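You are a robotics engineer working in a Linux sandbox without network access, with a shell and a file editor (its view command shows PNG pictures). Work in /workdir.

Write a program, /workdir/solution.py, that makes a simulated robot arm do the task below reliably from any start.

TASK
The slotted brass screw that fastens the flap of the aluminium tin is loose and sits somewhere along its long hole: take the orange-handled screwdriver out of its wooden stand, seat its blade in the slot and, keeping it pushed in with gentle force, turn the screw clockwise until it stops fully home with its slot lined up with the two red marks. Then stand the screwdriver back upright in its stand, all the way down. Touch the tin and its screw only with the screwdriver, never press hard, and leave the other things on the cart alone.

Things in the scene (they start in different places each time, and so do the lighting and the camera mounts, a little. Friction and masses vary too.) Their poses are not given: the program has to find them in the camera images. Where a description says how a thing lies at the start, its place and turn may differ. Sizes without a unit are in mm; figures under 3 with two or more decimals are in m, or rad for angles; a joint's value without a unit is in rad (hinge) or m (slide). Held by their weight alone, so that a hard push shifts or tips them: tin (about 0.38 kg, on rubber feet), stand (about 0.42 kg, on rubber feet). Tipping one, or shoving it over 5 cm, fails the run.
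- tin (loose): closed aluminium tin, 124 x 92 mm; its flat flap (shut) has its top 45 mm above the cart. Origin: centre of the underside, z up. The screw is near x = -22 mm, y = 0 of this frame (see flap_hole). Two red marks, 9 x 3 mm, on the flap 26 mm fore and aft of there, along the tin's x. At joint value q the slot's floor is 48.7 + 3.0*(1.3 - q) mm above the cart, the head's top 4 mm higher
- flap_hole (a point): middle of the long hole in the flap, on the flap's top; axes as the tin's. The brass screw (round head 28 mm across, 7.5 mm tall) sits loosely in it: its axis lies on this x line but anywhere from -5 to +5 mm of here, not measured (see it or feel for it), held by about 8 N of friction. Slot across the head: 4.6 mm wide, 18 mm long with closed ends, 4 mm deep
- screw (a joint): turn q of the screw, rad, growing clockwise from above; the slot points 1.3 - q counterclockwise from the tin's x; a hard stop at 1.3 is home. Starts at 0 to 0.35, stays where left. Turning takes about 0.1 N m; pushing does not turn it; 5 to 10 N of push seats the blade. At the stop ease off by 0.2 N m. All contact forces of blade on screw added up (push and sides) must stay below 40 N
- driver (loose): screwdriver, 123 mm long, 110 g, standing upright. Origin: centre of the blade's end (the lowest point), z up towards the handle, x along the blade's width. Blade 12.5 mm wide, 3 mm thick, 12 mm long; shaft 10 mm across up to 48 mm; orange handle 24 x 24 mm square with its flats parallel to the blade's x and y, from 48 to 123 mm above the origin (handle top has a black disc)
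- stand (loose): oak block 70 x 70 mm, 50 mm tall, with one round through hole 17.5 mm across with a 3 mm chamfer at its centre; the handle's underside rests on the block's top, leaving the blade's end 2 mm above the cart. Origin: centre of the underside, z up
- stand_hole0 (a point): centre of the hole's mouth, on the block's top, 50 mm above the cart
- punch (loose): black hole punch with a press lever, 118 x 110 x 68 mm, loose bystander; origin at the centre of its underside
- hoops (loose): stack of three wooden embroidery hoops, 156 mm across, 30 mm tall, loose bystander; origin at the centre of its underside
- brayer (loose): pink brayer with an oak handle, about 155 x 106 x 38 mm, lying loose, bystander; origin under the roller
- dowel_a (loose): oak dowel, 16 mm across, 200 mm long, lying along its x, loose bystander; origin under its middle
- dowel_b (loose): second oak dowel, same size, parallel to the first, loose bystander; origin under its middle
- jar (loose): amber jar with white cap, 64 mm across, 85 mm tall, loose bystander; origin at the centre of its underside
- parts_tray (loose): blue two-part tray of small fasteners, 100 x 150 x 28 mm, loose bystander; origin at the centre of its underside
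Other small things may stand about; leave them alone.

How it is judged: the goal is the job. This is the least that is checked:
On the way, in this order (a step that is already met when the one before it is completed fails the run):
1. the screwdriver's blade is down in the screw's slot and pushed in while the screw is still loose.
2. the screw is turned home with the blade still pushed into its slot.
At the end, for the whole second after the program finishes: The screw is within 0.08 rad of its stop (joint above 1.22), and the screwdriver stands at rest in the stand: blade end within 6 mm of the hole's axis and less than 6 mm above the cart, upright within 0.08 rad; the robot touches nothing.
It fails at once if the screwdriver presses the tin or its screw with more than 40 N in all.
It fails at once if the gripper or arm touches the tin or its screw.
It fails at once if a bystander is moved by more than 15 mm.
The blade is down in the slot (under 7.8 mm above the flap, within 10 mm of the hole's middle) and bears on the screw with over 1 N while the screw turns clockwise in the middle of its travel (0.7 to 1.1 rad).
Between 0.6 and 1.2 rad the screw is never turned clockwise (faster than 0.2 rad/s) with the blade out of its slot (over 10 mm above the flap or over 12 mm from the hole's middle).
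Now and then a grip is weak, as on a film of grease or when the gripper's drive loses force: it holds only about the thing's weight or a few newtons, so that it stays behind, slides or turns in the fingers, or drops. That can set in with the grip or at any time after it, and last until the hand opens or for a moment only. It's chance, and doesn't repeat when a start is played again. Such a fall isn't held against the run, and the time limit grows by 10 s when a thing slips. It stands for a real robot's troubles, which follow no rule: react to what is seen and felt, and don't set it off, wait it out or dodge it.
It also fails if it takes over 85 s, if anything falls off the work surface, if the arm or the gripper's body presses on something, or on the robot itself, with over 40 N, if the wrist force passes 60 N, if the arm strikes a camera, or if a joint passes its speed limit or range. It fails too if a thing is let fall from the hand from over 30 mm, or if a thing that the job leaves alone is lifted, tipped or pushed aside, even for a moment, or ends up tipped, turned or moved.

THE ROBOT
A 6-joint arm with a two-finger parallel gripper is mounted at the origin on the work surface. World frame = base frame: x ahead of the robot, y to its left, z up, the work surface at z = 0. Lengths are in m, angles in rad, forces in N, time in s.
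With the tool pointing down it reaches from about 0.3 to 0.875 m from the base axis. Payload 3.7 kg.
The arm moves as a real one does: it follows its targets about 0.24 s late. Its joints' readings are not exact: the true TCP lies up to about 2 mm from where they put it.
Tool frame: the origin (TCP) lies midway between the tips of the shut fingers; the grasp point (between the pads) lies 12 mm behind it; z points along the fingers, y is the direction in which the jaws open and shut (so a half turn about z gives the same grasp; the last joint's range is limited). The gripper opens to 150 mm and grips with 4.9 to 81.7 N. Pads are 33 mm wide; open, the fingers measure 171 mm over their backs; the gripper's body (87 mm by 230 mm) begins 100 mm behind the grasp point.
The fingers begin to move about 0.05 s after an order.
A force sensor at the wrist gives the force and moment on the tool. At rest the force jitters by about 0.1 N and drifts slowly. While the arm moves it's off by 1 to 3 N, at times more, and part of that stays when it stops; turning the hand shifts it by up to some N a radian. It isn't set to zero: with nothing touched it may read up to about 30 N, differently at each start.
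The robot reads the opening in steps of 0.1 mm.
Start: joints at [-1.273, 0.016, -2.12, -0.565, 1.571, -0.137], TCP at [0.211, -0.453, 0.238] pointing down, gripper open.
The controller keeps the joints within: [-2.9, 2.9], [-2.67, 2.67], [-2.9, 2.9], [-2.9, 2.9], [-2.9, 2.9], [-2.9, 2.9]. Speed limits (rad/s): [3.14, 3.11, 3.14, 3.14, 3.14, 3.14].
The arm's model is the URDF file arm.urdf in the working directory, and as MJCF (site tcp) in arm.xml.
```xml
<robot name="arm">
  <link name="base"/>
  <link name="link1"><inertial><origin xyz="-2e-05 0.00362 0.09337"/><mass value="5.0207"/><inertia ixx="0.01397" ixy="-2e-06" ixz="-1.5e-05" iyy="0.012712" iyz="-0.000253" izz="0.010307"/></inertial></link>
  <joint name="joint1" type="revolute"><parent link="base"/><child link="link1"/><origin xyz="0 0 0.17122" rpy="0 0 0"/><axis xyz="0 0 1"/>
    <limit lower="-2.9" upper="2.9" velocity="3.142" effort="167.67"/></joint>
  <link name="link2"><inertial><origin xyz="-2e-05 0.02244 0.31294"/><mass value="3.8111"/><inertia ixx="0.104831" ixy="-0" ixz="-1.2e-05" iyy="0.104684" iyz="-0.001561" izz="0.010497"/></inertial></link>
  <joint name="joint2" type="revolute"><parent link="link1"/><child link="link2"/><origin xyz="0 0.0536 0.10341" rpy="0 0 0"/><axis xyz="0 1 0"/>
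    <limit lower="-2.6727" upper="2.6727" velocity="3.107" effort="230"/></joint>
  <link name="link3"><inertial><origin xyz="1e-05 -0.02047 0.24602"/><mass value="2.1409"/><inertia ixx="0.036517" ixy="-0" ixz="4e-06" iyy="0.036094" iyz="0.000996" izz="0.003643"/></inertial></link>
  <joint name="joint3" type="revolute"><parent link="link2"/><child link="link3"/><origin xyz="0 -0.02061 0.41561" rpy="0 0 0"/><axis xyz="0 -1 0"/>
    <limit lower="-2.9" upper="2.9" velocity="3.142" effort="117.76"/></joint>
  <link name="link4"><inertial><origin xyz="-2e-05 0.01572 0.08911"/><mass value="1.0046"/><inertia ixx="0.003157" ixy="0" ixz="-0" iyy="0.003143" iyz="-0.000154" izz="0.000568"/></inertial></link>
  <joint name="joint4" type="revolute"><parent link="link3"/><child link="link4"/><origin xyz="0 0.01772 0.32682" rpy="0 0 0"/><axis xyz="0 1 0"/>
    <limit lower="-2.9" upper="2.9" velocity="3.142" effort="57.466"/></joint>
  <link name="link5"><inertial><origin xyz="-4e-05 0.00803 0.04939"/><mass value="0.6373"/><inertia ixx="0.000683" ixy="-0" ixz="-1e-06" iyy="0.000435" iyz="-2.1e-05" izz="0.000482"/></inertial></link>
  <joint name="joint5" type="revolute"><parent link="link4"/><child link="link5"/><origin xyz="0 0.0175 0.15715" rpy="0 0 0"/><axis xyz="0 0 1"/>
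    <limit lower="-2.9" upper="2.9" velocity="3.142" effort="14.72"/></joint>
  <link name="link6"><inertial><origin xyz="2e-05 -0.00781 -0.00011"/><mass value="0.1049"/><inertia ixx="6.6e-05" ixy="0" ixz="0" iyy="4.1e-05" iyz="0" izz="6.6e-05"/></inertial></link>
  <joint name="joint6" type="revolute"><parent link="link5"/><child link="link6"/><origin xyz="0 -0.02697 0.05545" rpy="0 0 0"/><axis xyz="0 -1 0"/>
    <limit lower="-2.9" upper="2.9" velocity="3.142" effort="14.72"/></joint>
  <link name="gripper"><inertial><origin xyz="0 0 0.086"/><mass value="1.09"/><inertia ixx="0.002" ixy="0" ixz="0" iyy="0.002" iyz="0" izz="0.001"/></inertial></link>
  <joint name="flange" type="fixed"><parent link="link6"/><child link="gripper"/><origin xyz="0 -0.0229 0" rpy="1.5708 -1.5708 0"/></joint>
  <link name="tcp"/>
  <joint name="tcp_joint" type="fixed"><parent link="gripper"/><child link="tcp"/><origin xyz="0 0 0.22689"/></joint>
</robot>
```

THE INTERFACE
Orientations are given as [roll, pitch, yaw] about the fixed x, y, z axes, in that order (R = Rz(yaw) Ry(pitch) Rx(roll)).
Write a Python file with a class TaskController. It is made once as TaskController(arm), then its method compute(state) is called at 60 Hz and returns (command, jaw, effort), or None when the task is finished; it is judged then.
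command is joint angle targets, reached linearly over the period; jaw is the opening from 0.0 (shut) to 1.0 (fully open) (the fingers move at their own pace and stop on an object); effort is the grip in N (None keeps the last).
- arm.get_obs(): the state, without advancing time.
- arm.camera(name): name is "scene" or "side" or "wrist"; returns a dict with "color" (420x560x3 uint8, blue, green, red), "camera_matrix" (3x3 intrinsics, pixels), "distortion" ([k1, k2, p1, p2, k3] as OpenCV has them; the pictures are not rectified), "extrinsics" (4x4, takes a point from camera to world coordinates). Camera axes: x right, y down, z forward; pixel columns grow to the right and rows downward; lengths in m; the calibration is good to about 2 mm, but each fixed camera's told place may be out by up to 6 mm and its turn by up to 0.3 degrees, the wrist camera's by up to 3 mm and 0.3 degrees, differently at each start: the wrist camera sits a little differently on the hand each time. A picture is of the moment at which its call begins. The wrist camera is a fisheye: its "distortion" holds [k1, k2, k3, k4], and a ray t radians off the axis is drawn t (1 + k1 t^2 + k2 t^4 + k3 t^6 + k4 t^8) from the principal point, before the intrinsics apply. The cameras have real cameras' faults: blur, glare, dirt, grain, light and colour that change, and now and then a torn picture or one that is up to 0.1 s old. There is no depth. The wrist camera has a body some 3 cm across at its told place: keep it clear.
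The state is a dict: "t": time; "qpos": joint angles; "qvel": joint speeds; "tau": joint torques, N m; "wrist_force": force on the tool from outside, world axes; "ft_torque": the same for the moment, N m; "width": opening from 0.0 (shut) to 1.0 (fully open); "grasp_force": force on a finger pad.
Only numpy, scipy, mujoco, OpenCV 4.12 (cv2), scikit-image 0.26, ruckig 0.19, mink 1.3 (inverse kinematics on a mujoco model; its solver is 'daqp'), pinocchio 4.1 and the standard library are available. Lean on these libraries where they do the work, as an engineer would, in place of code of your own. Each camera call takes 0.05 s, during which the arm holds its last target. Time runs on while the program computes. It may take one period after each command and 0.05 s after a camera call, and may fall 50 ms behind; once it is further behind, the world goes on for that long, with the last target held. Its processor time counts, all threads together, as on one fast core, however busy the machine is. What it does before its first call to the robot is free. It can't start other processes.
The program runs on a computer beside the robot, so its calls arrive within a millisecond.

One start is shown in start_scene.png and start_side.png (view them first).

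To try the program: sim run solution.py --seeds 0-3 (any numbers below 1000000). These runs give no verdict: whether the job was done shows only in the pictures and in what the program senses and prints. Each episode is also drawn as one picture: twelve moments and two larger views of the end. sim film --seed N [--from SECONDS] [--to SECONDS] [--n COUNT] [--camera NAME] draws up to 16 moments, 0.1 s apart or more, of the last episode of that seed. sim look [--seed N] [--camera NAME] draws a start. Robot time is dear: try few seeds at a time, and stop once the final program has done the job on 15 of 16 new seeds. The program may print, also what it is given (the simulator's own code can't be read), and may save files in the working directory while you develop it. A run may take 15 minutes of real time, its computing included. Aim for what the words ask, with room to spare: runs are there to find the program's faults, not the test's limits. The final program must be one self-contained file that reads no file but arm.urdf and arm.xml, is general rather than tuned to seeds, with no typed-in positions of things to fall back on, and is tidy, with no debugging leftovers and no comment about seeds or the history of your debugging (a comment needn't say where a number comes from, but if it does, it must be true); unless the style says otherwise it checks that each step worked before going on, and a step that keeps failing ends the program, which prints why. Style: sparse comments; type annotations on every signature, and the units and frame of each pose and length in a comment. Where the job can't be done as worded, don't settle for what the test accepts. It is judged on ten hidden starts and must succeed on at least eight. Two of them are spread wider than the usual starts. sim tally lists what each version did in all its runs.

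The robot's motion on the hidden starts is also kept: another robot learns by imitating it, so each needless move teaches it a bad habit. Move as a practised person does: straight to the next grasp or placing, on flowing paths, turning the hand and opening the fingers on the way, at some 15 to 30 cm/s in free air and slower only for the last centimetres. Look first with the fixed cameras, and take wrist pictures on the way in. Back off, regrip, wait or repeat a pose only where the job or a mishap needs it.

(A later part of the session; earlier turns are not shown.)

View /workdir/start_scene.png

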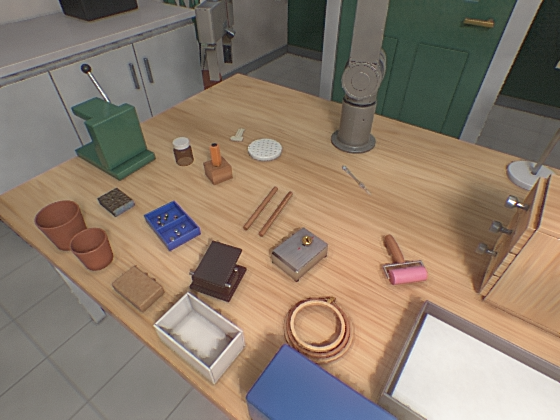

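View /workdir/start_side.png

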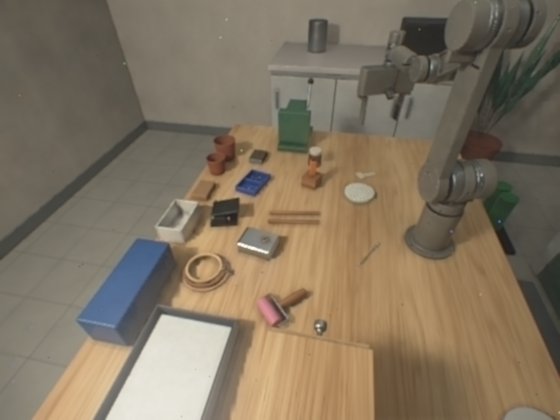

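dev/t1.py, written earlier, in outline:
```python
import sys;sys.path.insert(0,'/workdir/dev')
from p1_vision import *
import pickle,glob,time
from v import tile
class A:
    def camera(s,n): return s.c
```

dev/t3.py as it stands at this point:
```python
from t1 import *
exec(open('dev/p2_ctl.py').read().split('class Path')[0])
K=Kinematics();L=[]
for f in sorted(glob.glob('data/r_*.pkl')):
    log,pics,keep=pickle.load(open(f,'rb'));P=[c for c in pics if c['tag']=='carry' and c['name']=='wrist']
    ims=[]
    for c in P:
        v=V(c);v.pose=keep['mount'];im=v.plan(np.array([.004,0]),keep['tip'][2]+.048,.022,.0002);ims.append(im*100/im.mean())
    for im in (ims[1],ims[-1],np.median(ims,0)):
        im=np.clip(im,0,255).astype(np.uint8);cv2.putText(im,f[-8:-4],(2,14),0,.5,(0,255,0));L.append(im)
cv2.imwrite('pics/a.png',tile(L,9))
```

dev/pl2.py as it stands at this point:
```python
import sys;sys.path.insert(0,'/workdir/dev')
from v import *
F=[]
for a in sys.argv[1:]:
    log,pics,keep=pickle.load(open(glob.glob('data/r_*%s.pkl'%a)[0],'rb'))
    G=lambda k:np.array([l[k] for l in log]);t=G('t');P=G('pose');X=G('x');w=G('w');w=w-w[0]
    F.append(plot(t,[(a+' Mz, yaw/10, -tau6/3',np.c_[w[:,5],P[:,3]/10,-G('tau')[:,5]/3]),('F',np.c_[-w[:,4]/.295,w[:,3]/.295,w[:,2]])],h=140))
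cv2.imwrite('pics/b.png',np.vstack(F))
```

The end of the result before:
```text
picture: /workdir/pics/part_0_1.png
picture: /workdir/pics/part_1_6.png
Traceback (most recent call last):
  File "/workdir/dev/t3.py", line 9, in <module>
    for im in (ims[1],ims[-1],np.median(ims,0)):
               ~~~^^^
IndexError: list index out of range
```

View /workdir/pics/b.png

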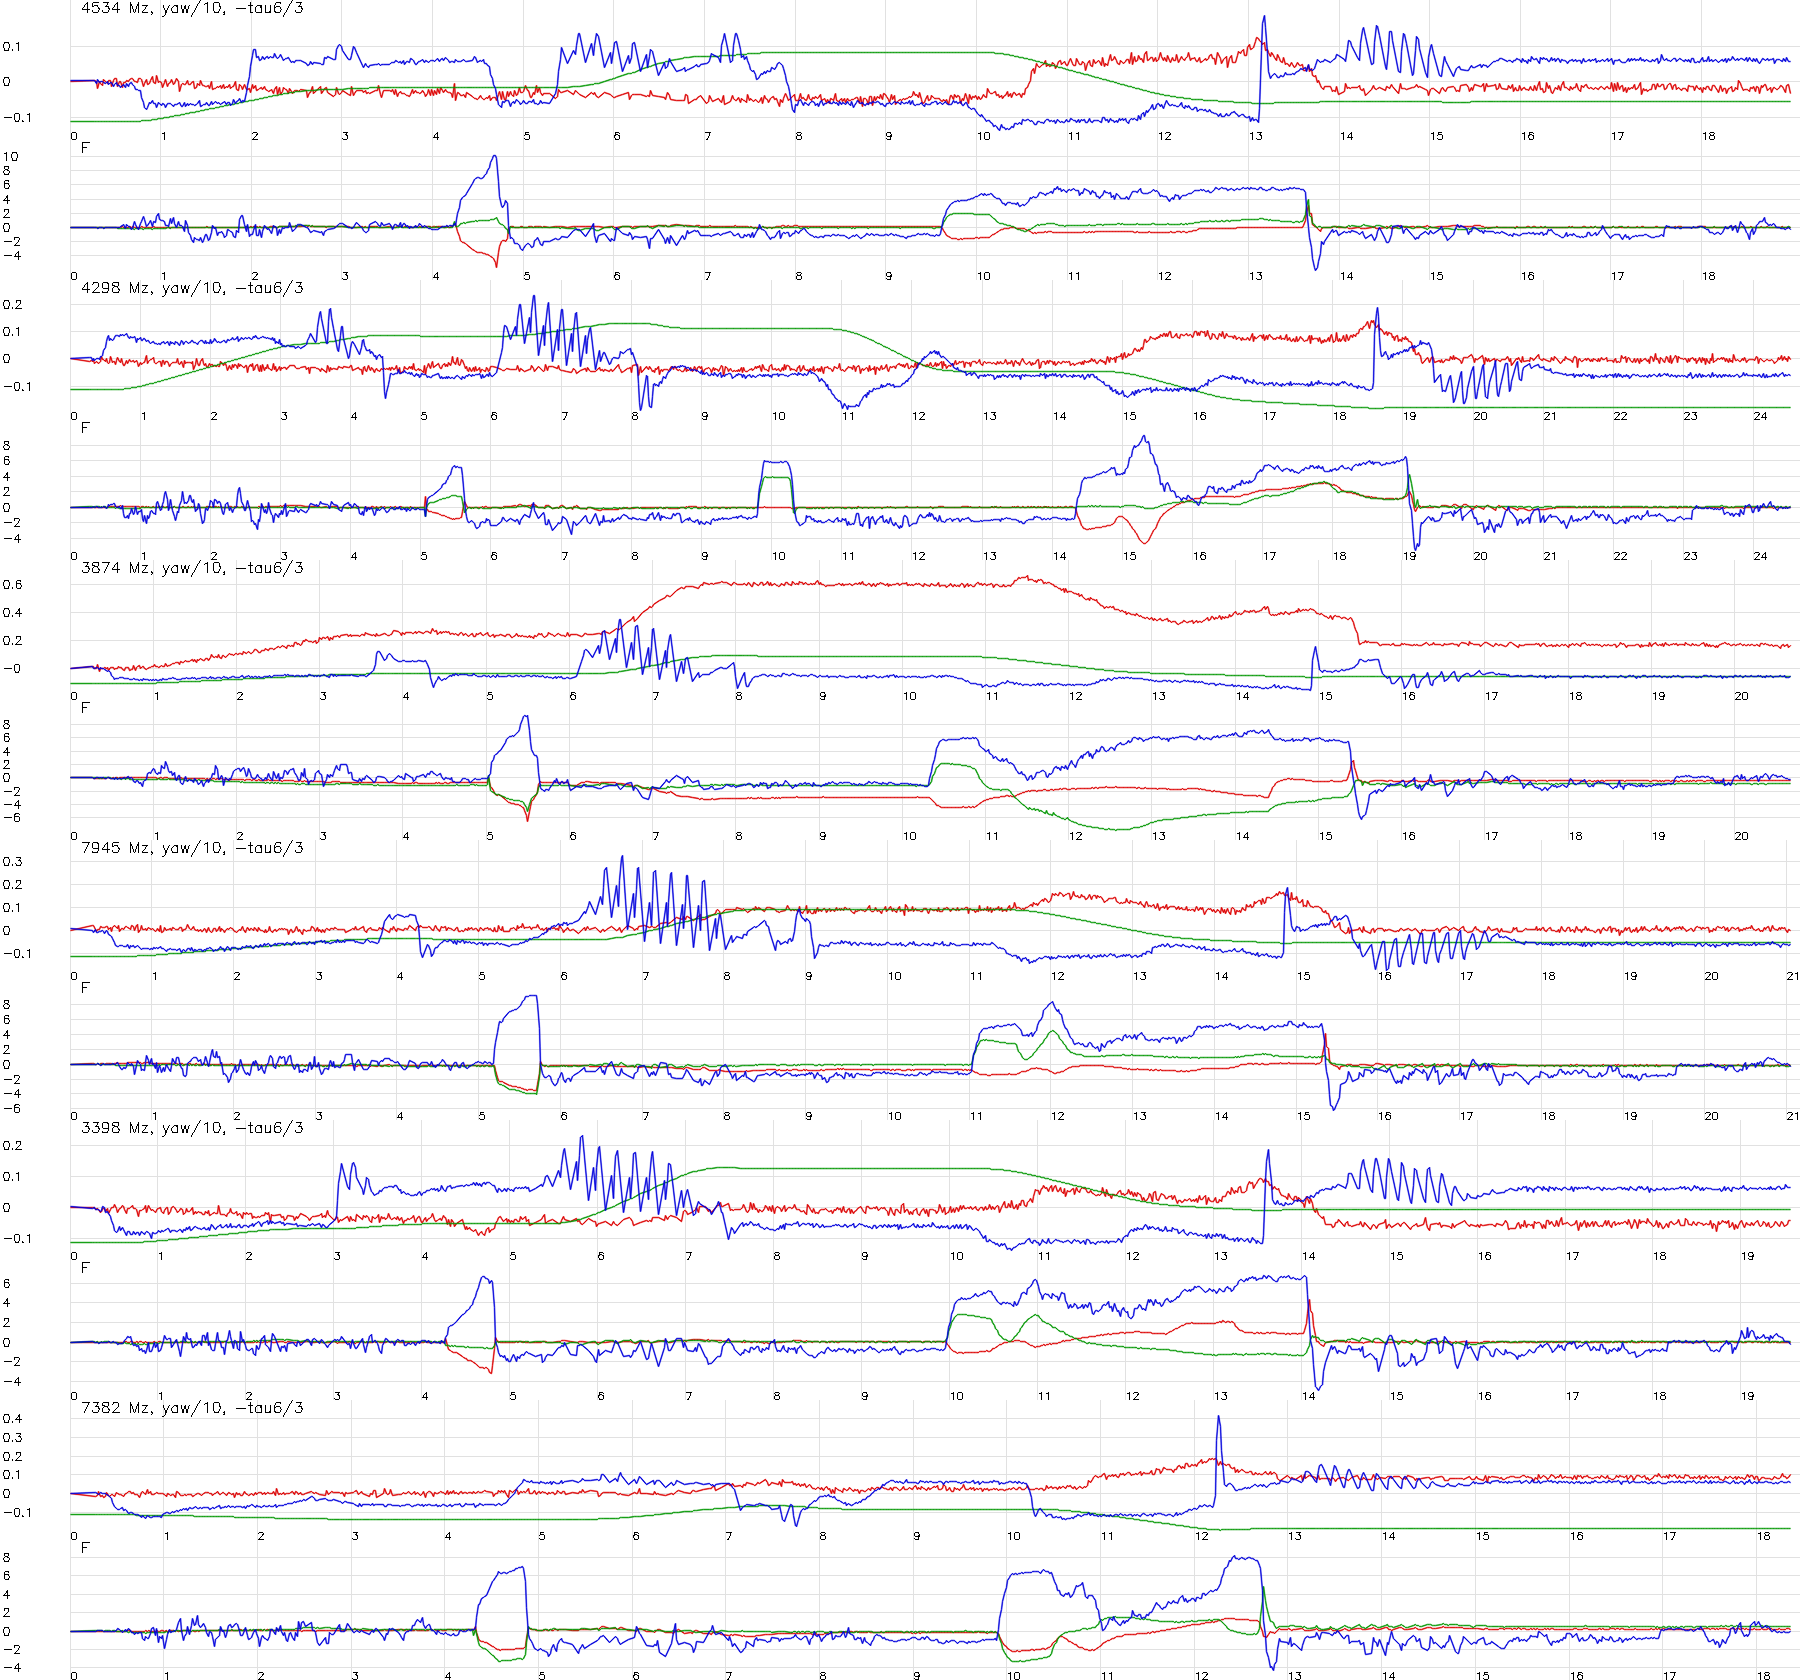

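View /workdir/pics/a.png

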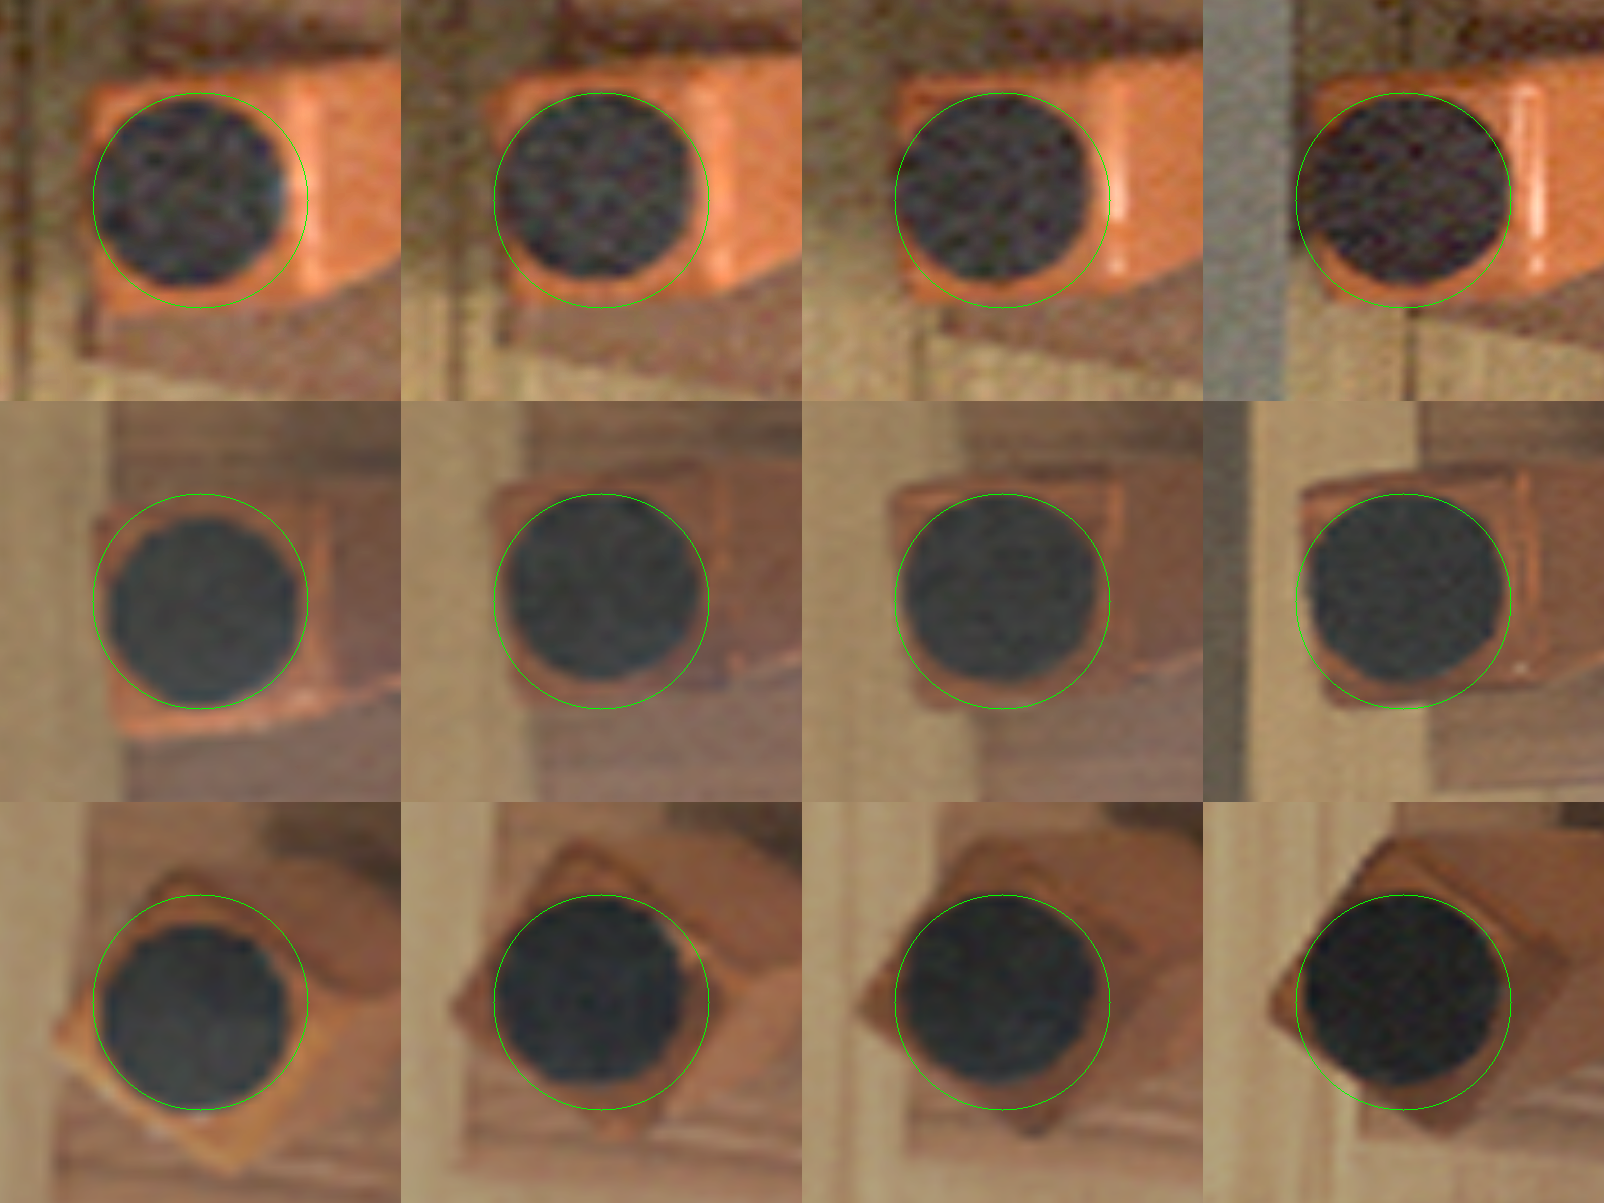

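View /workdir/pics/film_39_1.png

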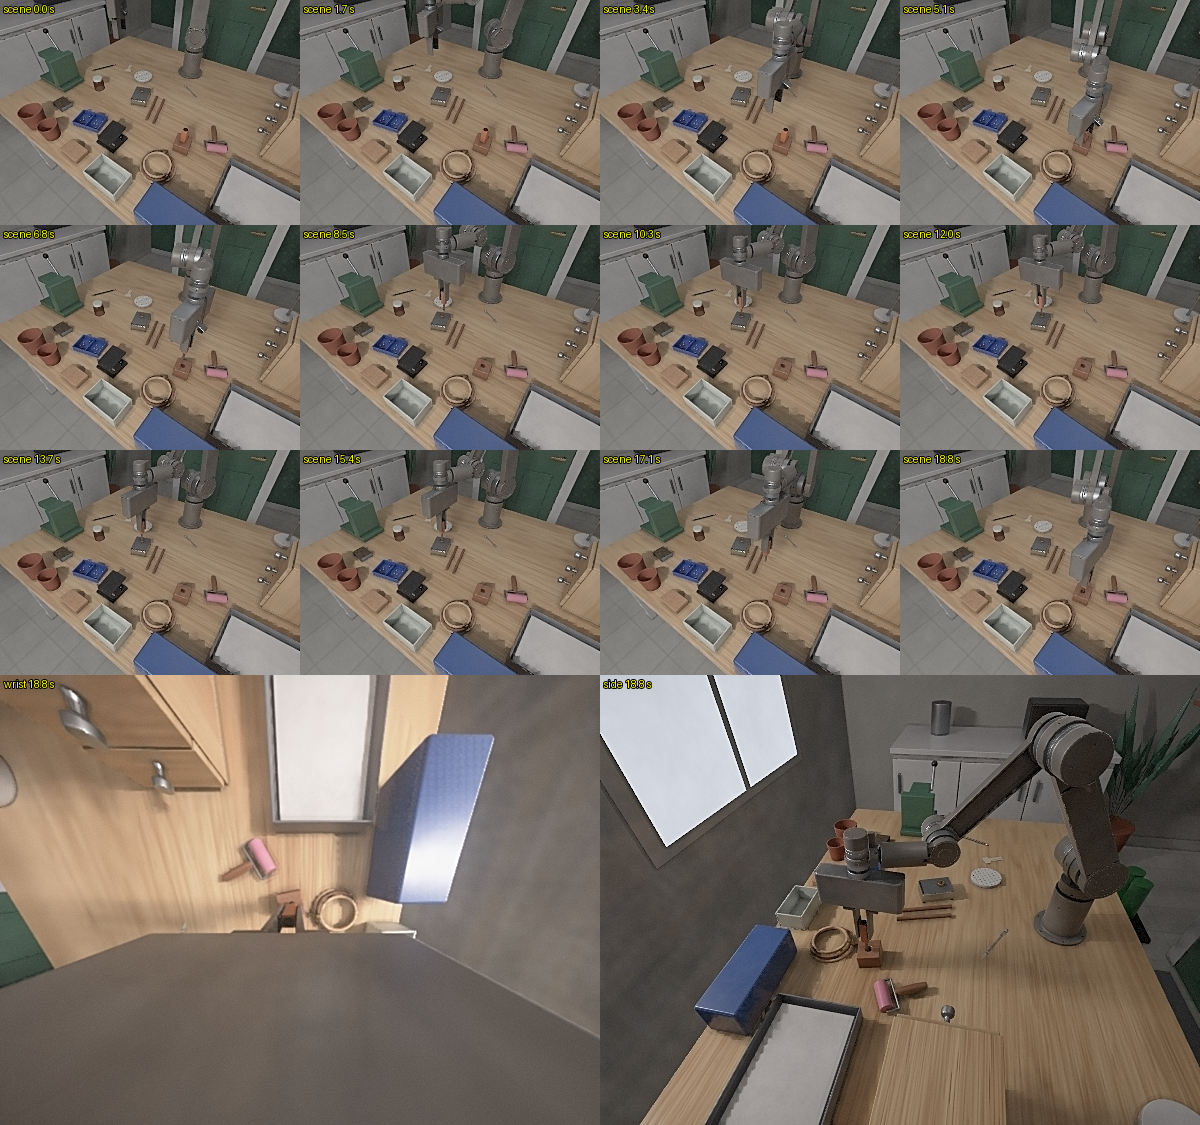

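```bash
cd /workdir; sed -i "s/c\['tag'\]=='carry'/c['tag'].startswith('carry')/; s/log,pics,keep=pickle.load(open(f,'rb'));P=.*/log,pics,keep=pickle.load(open(f,'rb'));P=[c for c in pics if 'carry' in c['tag'] and c['name']=='wrist']/" dev/t3.py; python3 - <<'E'
import pickle,glob
log,pics,keep=pickle.load(open(sorted(glob.glob('data/r_*.pkl'))[-1],'rb'));print([(p['tag'],p['name']) for p in pics][:30],set(l['tag'] for l in log),keep.keys())
E
```

View /workdir/pics/part_1_6.png

```text
[('start', 'scene'), ('start', 'side'), ('start', 'wrist'), ('pick/until', 'wrist'), ('pick/until', 'wrist'), ('pick/until', 'wrist'), ('pick/until', 'wrist'), ('pick/until', 'wrist'), ('pick/until', 'wrist'), ('pick/until', 'wrist'), ('pick/until', 'wrist'), ('carry/until', 'wrist'), ('carry', 'scene'), ('carry/until', 'wrist'), ('carry', 'scene'), ('carry/until', 'wrist'), ('carry', 'scene'), ('carry/until', 'wrist'), ('carry', 'scene'), ('carry/until', 'wrist'), ('carry', 'scene'), ('carry/until', 'wrist'), ('carry', 'scene'), ('carry/until', 'wrist'), ('carry', 'scene'), ('carry/until', 'wrist'), ('carry', 'scene'), ('carry/until', 'wrist'), ('carry', 'scene'), ('carry/until', 'wrist')] {'', 'carry', 'turn/until', 'seat', 'stow', 'turn', 'carry/until', 'pick/until', 'stow/until'} dict_keys(['pose', 'jaw', 'effort', 'dt', 'mount', 'NEAR', 'BLADE', 'hole', 'turn_scores', 'tip', 'blade', 'zero'])
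```

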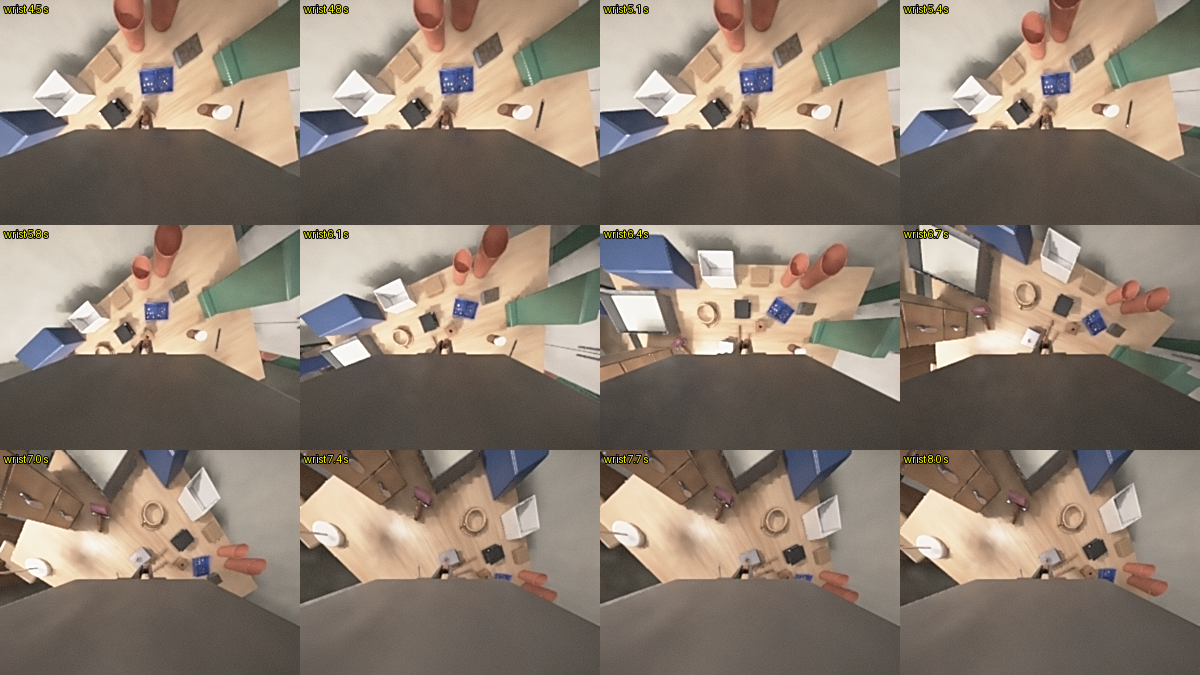

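```bash
cd /workdir; cat > dev/t3.py <<'E'
from t1 import *
exec(open('dev/p2_ctl.py').read().split('class Path')[0])
K=Kinematics();L=[];S=[]
for f in sorted(glob.glob('data/r_*.pkl'))[1:]:
    log,pics,keep=pickle.load(open(f,'rb'));P=[c for c in pics if 'carry' in c['tag'] and c['name']=='wrist']
    ims=[]
    for c in P:
        v=V(c);v.pose=keep['mount'];im=v.plan(np.array([.004,0]),keep['tip'][2]+.048,.022,.0002);ims.append(im*100/im.mean())
    for im in (ims[1],ims[-1],np.median(ims,0)):
        im=np.clip(im,0,255).astype(np.uint8);cv2.putText(im,f[-8:-4]+' %.1f'%keep['blade'],(2,14),0,.5,(0,255,0));L.append(im)
    sc,si=V(pics[0]),V(pics[1]);b=spot_tin(sc,si);print(f[-8:-4])
    for c in P[-4:]:
        v=V(c);r=find_screw(v,Screw(b[0],b[1]+1.1,b[1]),.016);print('  ',r and np.r_[r.xy*1e3,r.slot_yaw,r.to_go()],np.array(DBG[-1]))
        im=v.plan(r.xy,r.top_z(),.018,.00016);im=cv2.convertScaleAbs(im,alpha=110/im.mean());h=len(im)/2
        cv2.polylines(im,[cv2.boxPoints(((h,h),(18/.16,4.6/.16),np.degrees(r.slot_yaw))).astype(np.int32)],True,(0,255,0));cv2.putText(im,f[-8:-4],(2,14),0,.5,(0,255,0));S.append(im)
cv2.imwrite('pics/a.png',tile(L,6));cv2.imwrite('pics/b.png',tile(S,8))
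E
python3 dev/t3.py
```

View /workdir/pics/a.png

View /workdir/pics/b.png

```text
8462
   [435.75   142.25     0.6673   1.0513] [0.1505 0.6966 0.1685 0.0519]
   [435.5    142.       0.6499   1.0341] [0.1531 0.7964 0.1896 0.0522]
   [435.75   142.       0.6416   1.024 ] [0.1558 0.841  0.1976 0.0519]
   [435.75   142.25     0.6738   1.0557] [0.1581 0.993  0.1895 0.0523]
4298
   [ 490.5    -206.5       1.1386    0.7841] [0.1141 0.7309 0.1439 0.0542]
   [ 490.25   -207.        1.1244    1.0551] [0.1728 0.9877 0.1508 0.0521]
   [ 490.     -207.25      1.0913    1.0234] [0.1764 0.8548 0.1741 0.0521]
   [ 490.25   -206.75      1.0867    1.02  ] [0.1745 0.9421 0.1615 0.0525]
4534
   [580.     125.5      0.8462   1.1741] [0.1285 0.5031 0.1261 0.0524]
   [579.75   125.25     0.8281   1.156 ] [0.1339 0.6051 0.136  0.052 ]
   [579.75   125.25     0.8338   1.1628] [0.1402 0.672  0.1496 0.0521]
   [579.75   125.25     0.8397   1.1675] [0.1404 0.7098 0.144  0.052 ]
0557
   [489.75   117.5      0.6426   0.971 ] [0.163  0.5375 0.1419 0.0514]
   [489.75   117.5      0.656    0.9871] [0.1722 0.8134 0.1513 0.0516]
   [489.5    117.5      0.6014   0.9321] [0.174  0.8696 0.1595 0.0516]
   [489.5    117.5      0.605    0.9366] [0.1766 1.0508 0.1668 0.0516]
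3874
   [458.75   -70.       0.835    0.7672] [0.1352 0.9    0.1959 0.0492]
   [458.5    -69.75     0.857    1.0309] [0.1867 0.9748 0.193  0.0518]
   [458.5    -69.75     0.8032   0.978 ] [0.1877 0.9754 0.2055 0.0518]
   [458.     -70.5      0.831    1.0043] [0.1885 0.976  0.2565 0.0521]
7945
   None [0.1575 0.9055 0.162  0.0575]
Traceback (most recent call last):
  File "/workdir/dev/t3.py", line 14, in <module>
    im=v.plan(r.xy,r.top_z(),.018,.00016);im=cv2.convertScaleAbs(im,alpha=110/im.mean());h=len(im)/2
              ^^^^
AttributeError: 'NoneType' object has no attribute 'xy'
```

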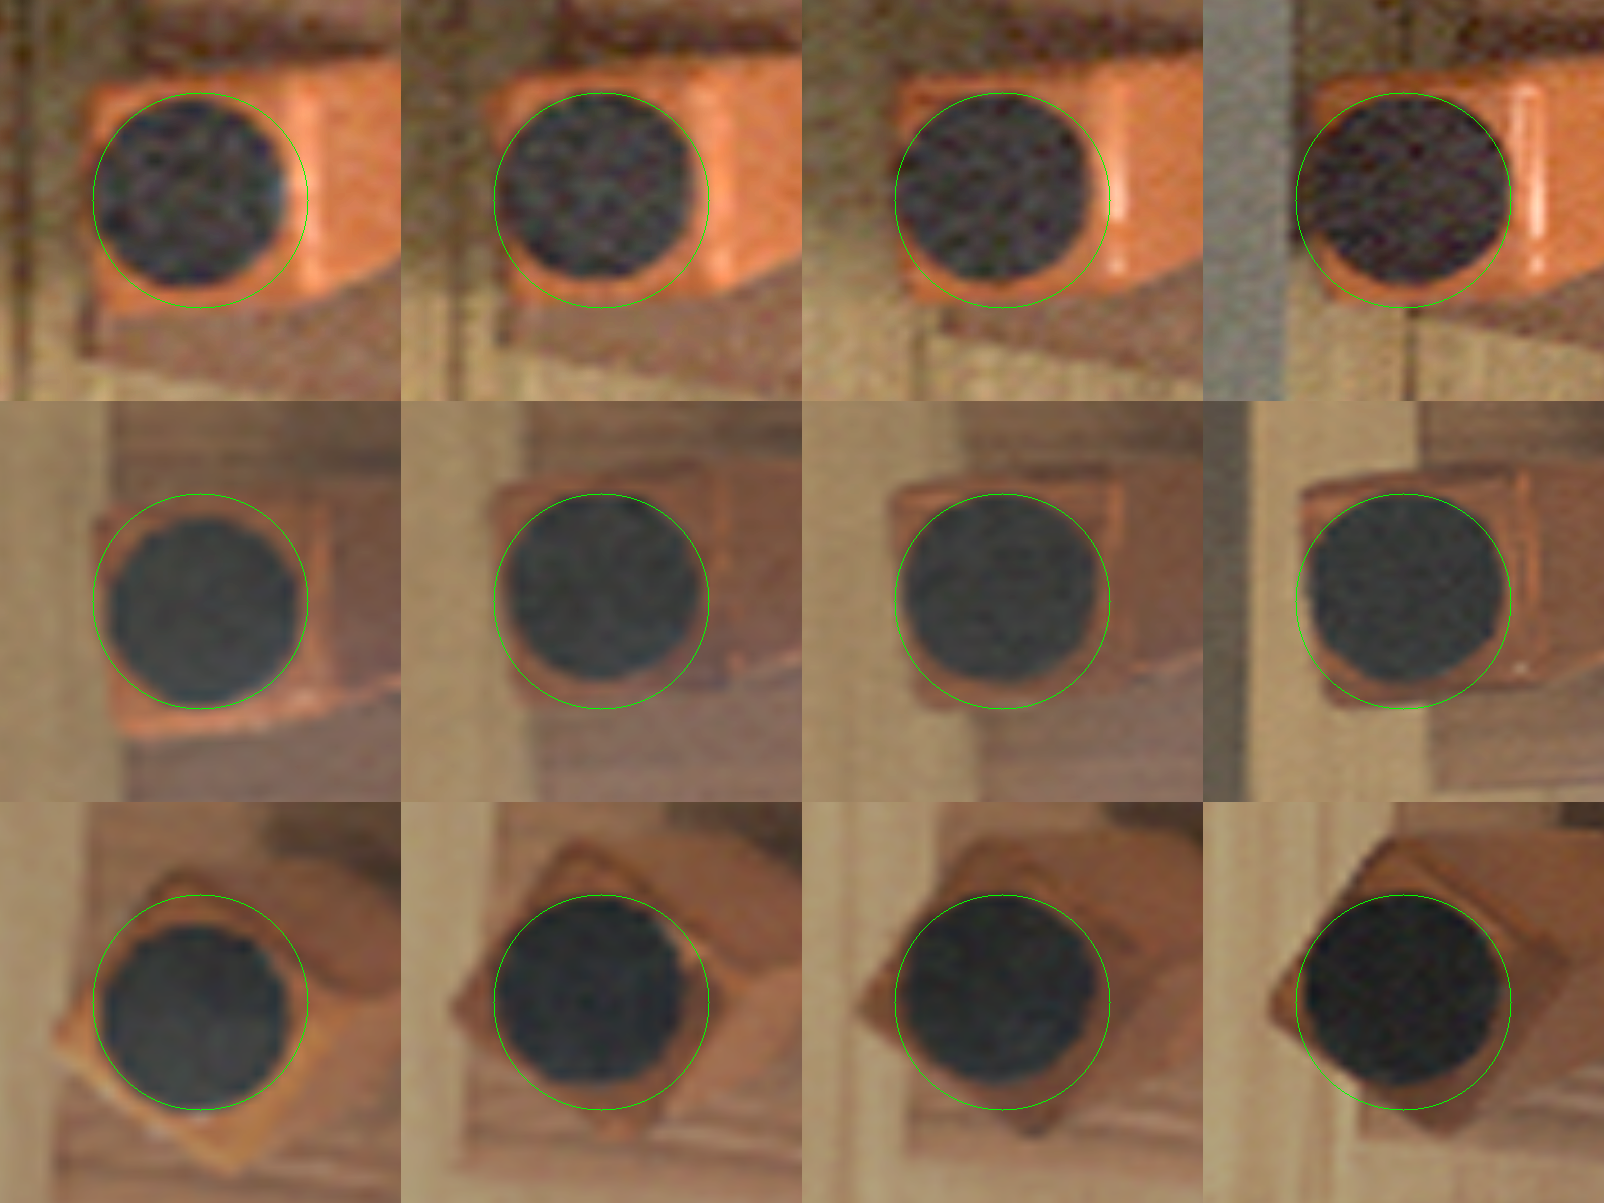

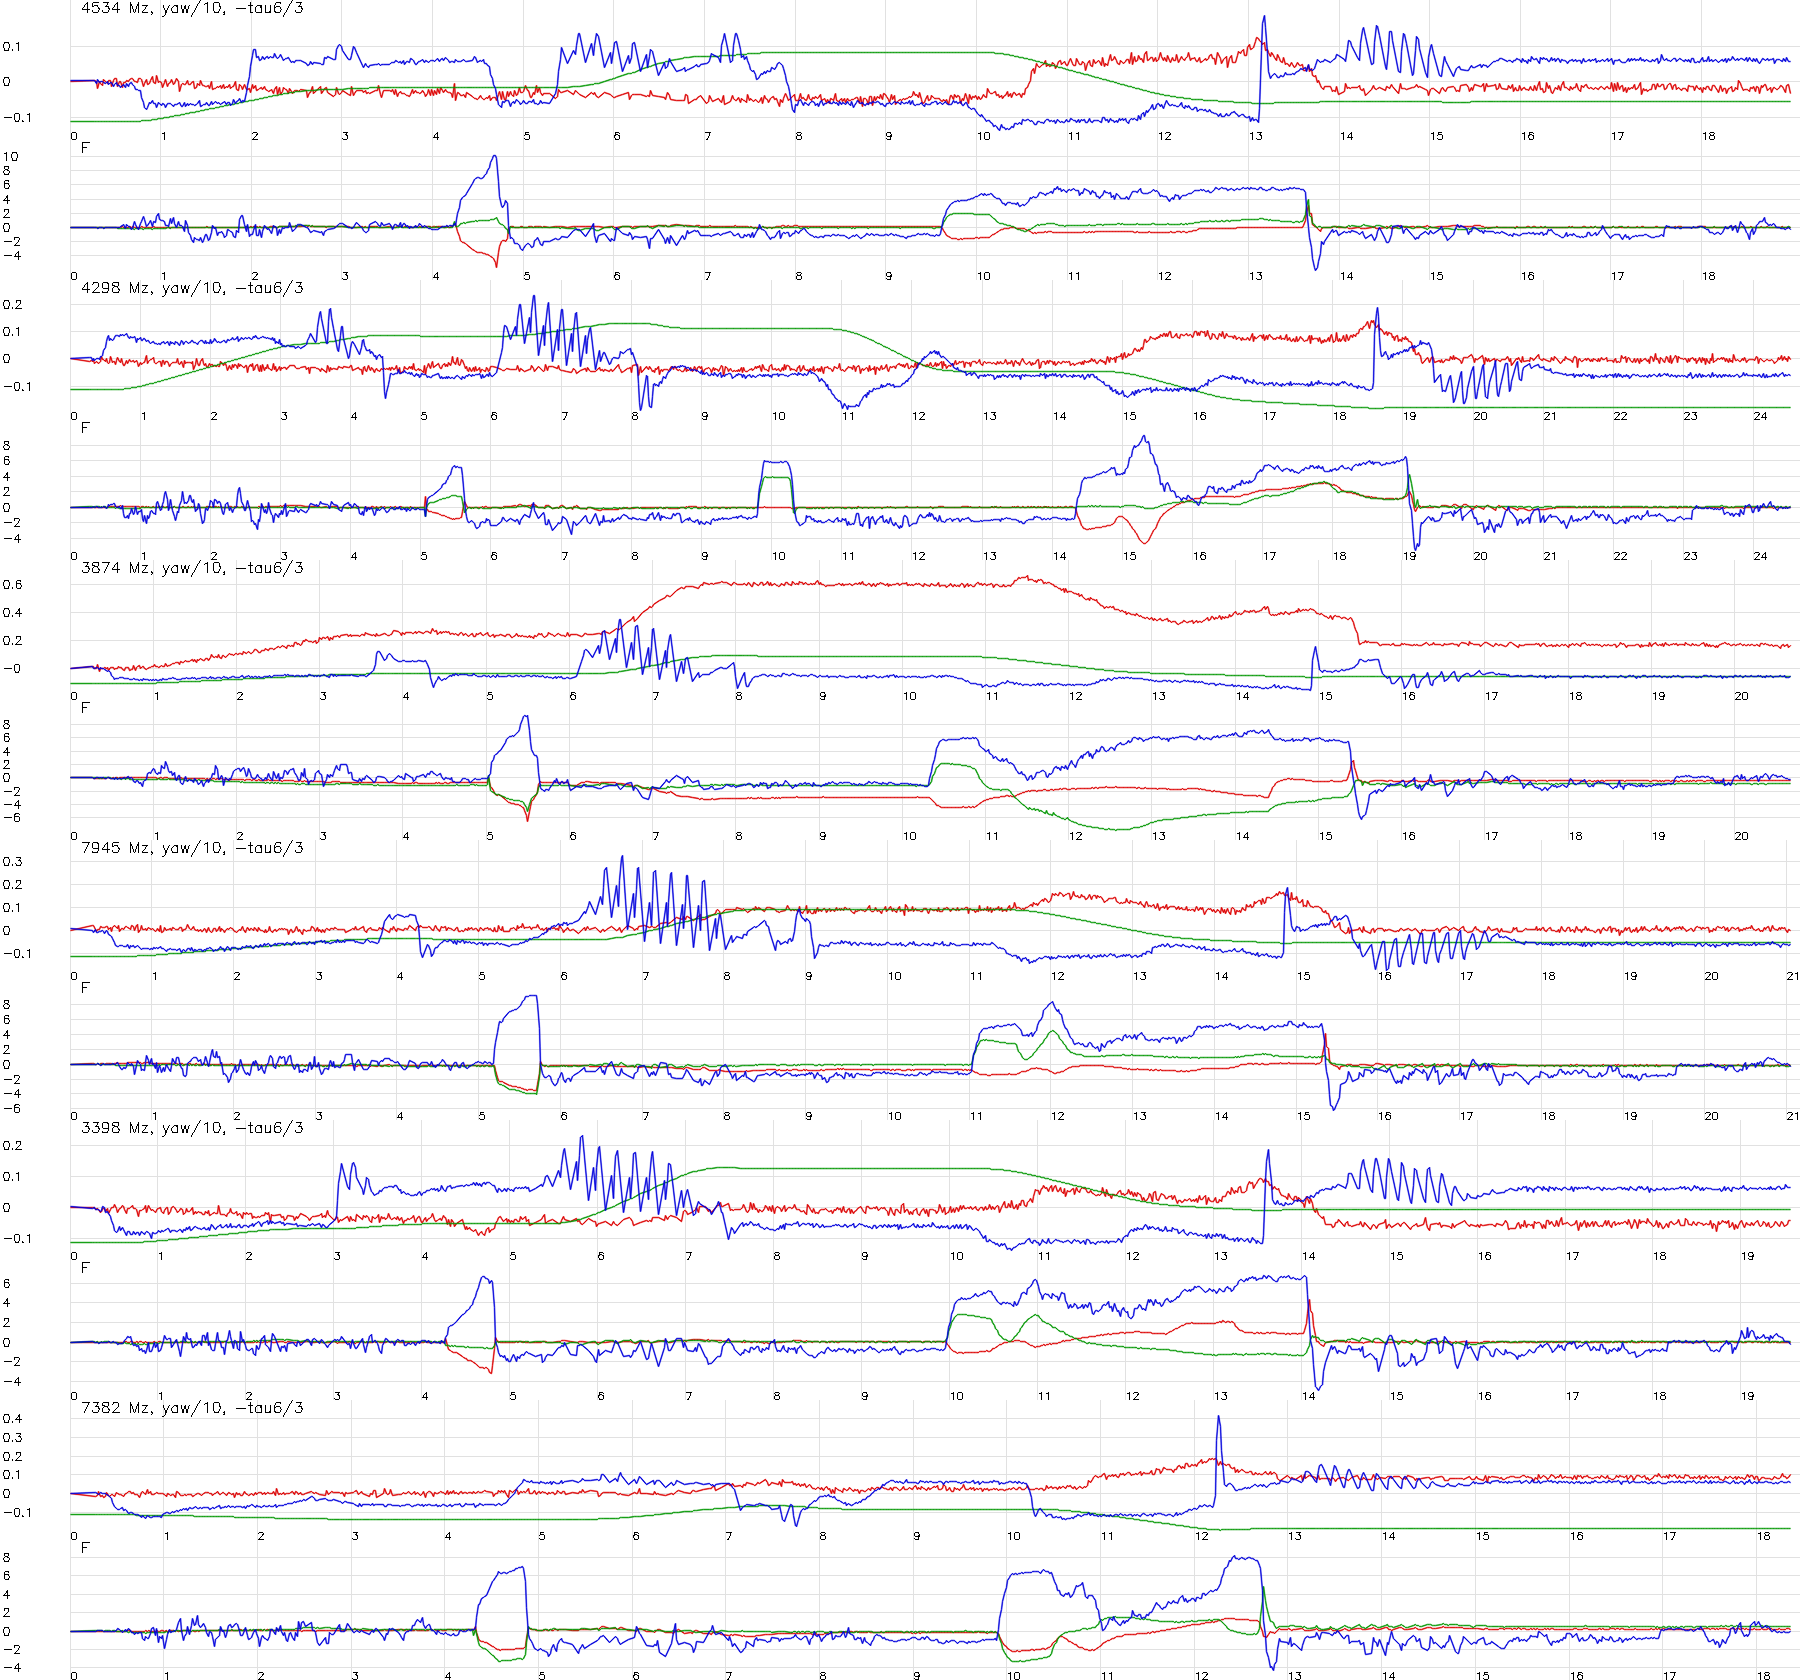

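```bash
cd /workdir; sed -i 's/^        im=v.plan(r.xy/        if not r: S.append(np.zeros((225,225,3),np.uint8));continue\n        im=v.plan(r.xy/' dev/t3.py; python3 dev/t3.py | tail -22
```

```text
   [458.5    -69.75     0.8032   0.978 ] [0.1877 0.9754 0.2055 0.0518]
   [458.     -70.5      0.831    1.0043] [0.1885 0.976  0.2565 0.0521]
7945
   None [0.1575 0.9055 0.162  0.0575]
   [ 470.75   -172.5       0.8985    1.1139] [0.1629 0.9895 0.1661 0.0518]
   [ 470.75   -172.5       0.9079    1.1245] [0.1635 0.8939 0.1655 0.0521]
   [ 470.5    -172.5       0.9099    1.1236] [0.1718 0.8809 0.163  0.0518]
3398
   [547.75   149.5      1.2538   1.0228] [0.1397 0.5306 0.1167 0.0517]
   [548.     149.75     1.2405   1.0103] [0.1486 0.5622 0.1406 0.0517]
   [548.     149.75     1.2544   1.0248] [0.15   0.5913 0.1721 0.0523]
   [547.75   149.75     1.2524   1.0232] [0.1507 0.6085 0.1672 0.0521]
1317
   [ 604.25   -202.5       1.1744    0.9534] [0.1442 0.6211 0.125  0.0518]
   [ 604.     -202.5       1.1766    0.9562] [0.1476 0.6722 0.1493 0.0525]
   [ 604.     -202.5       1.191     0.9691] [0.1509 0.7233 0.1576 0.0519]
   [ 604.     -202.5       1.2085    0.9856] [0.1504 0.6958 0.1659 0.0521]
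7382
   [436.     106.25     0.7308   1.2032] [0.1456 0.6415 0.139  0.048 ]
   [436.25   106.5      0.7318   1.0102] [0.1748 0.8149 0.1713 0.0512]
   [436.     106.25     0.7405   1.0197] [0.1808 1.0628 0.1861 0.0522]
   [436.25   106.5      0.7413   1.0176] [0.1832 1.1358 0.1731 0.0524]
```

View /workdir/pics/a.png

View /workdir/pics/b.png

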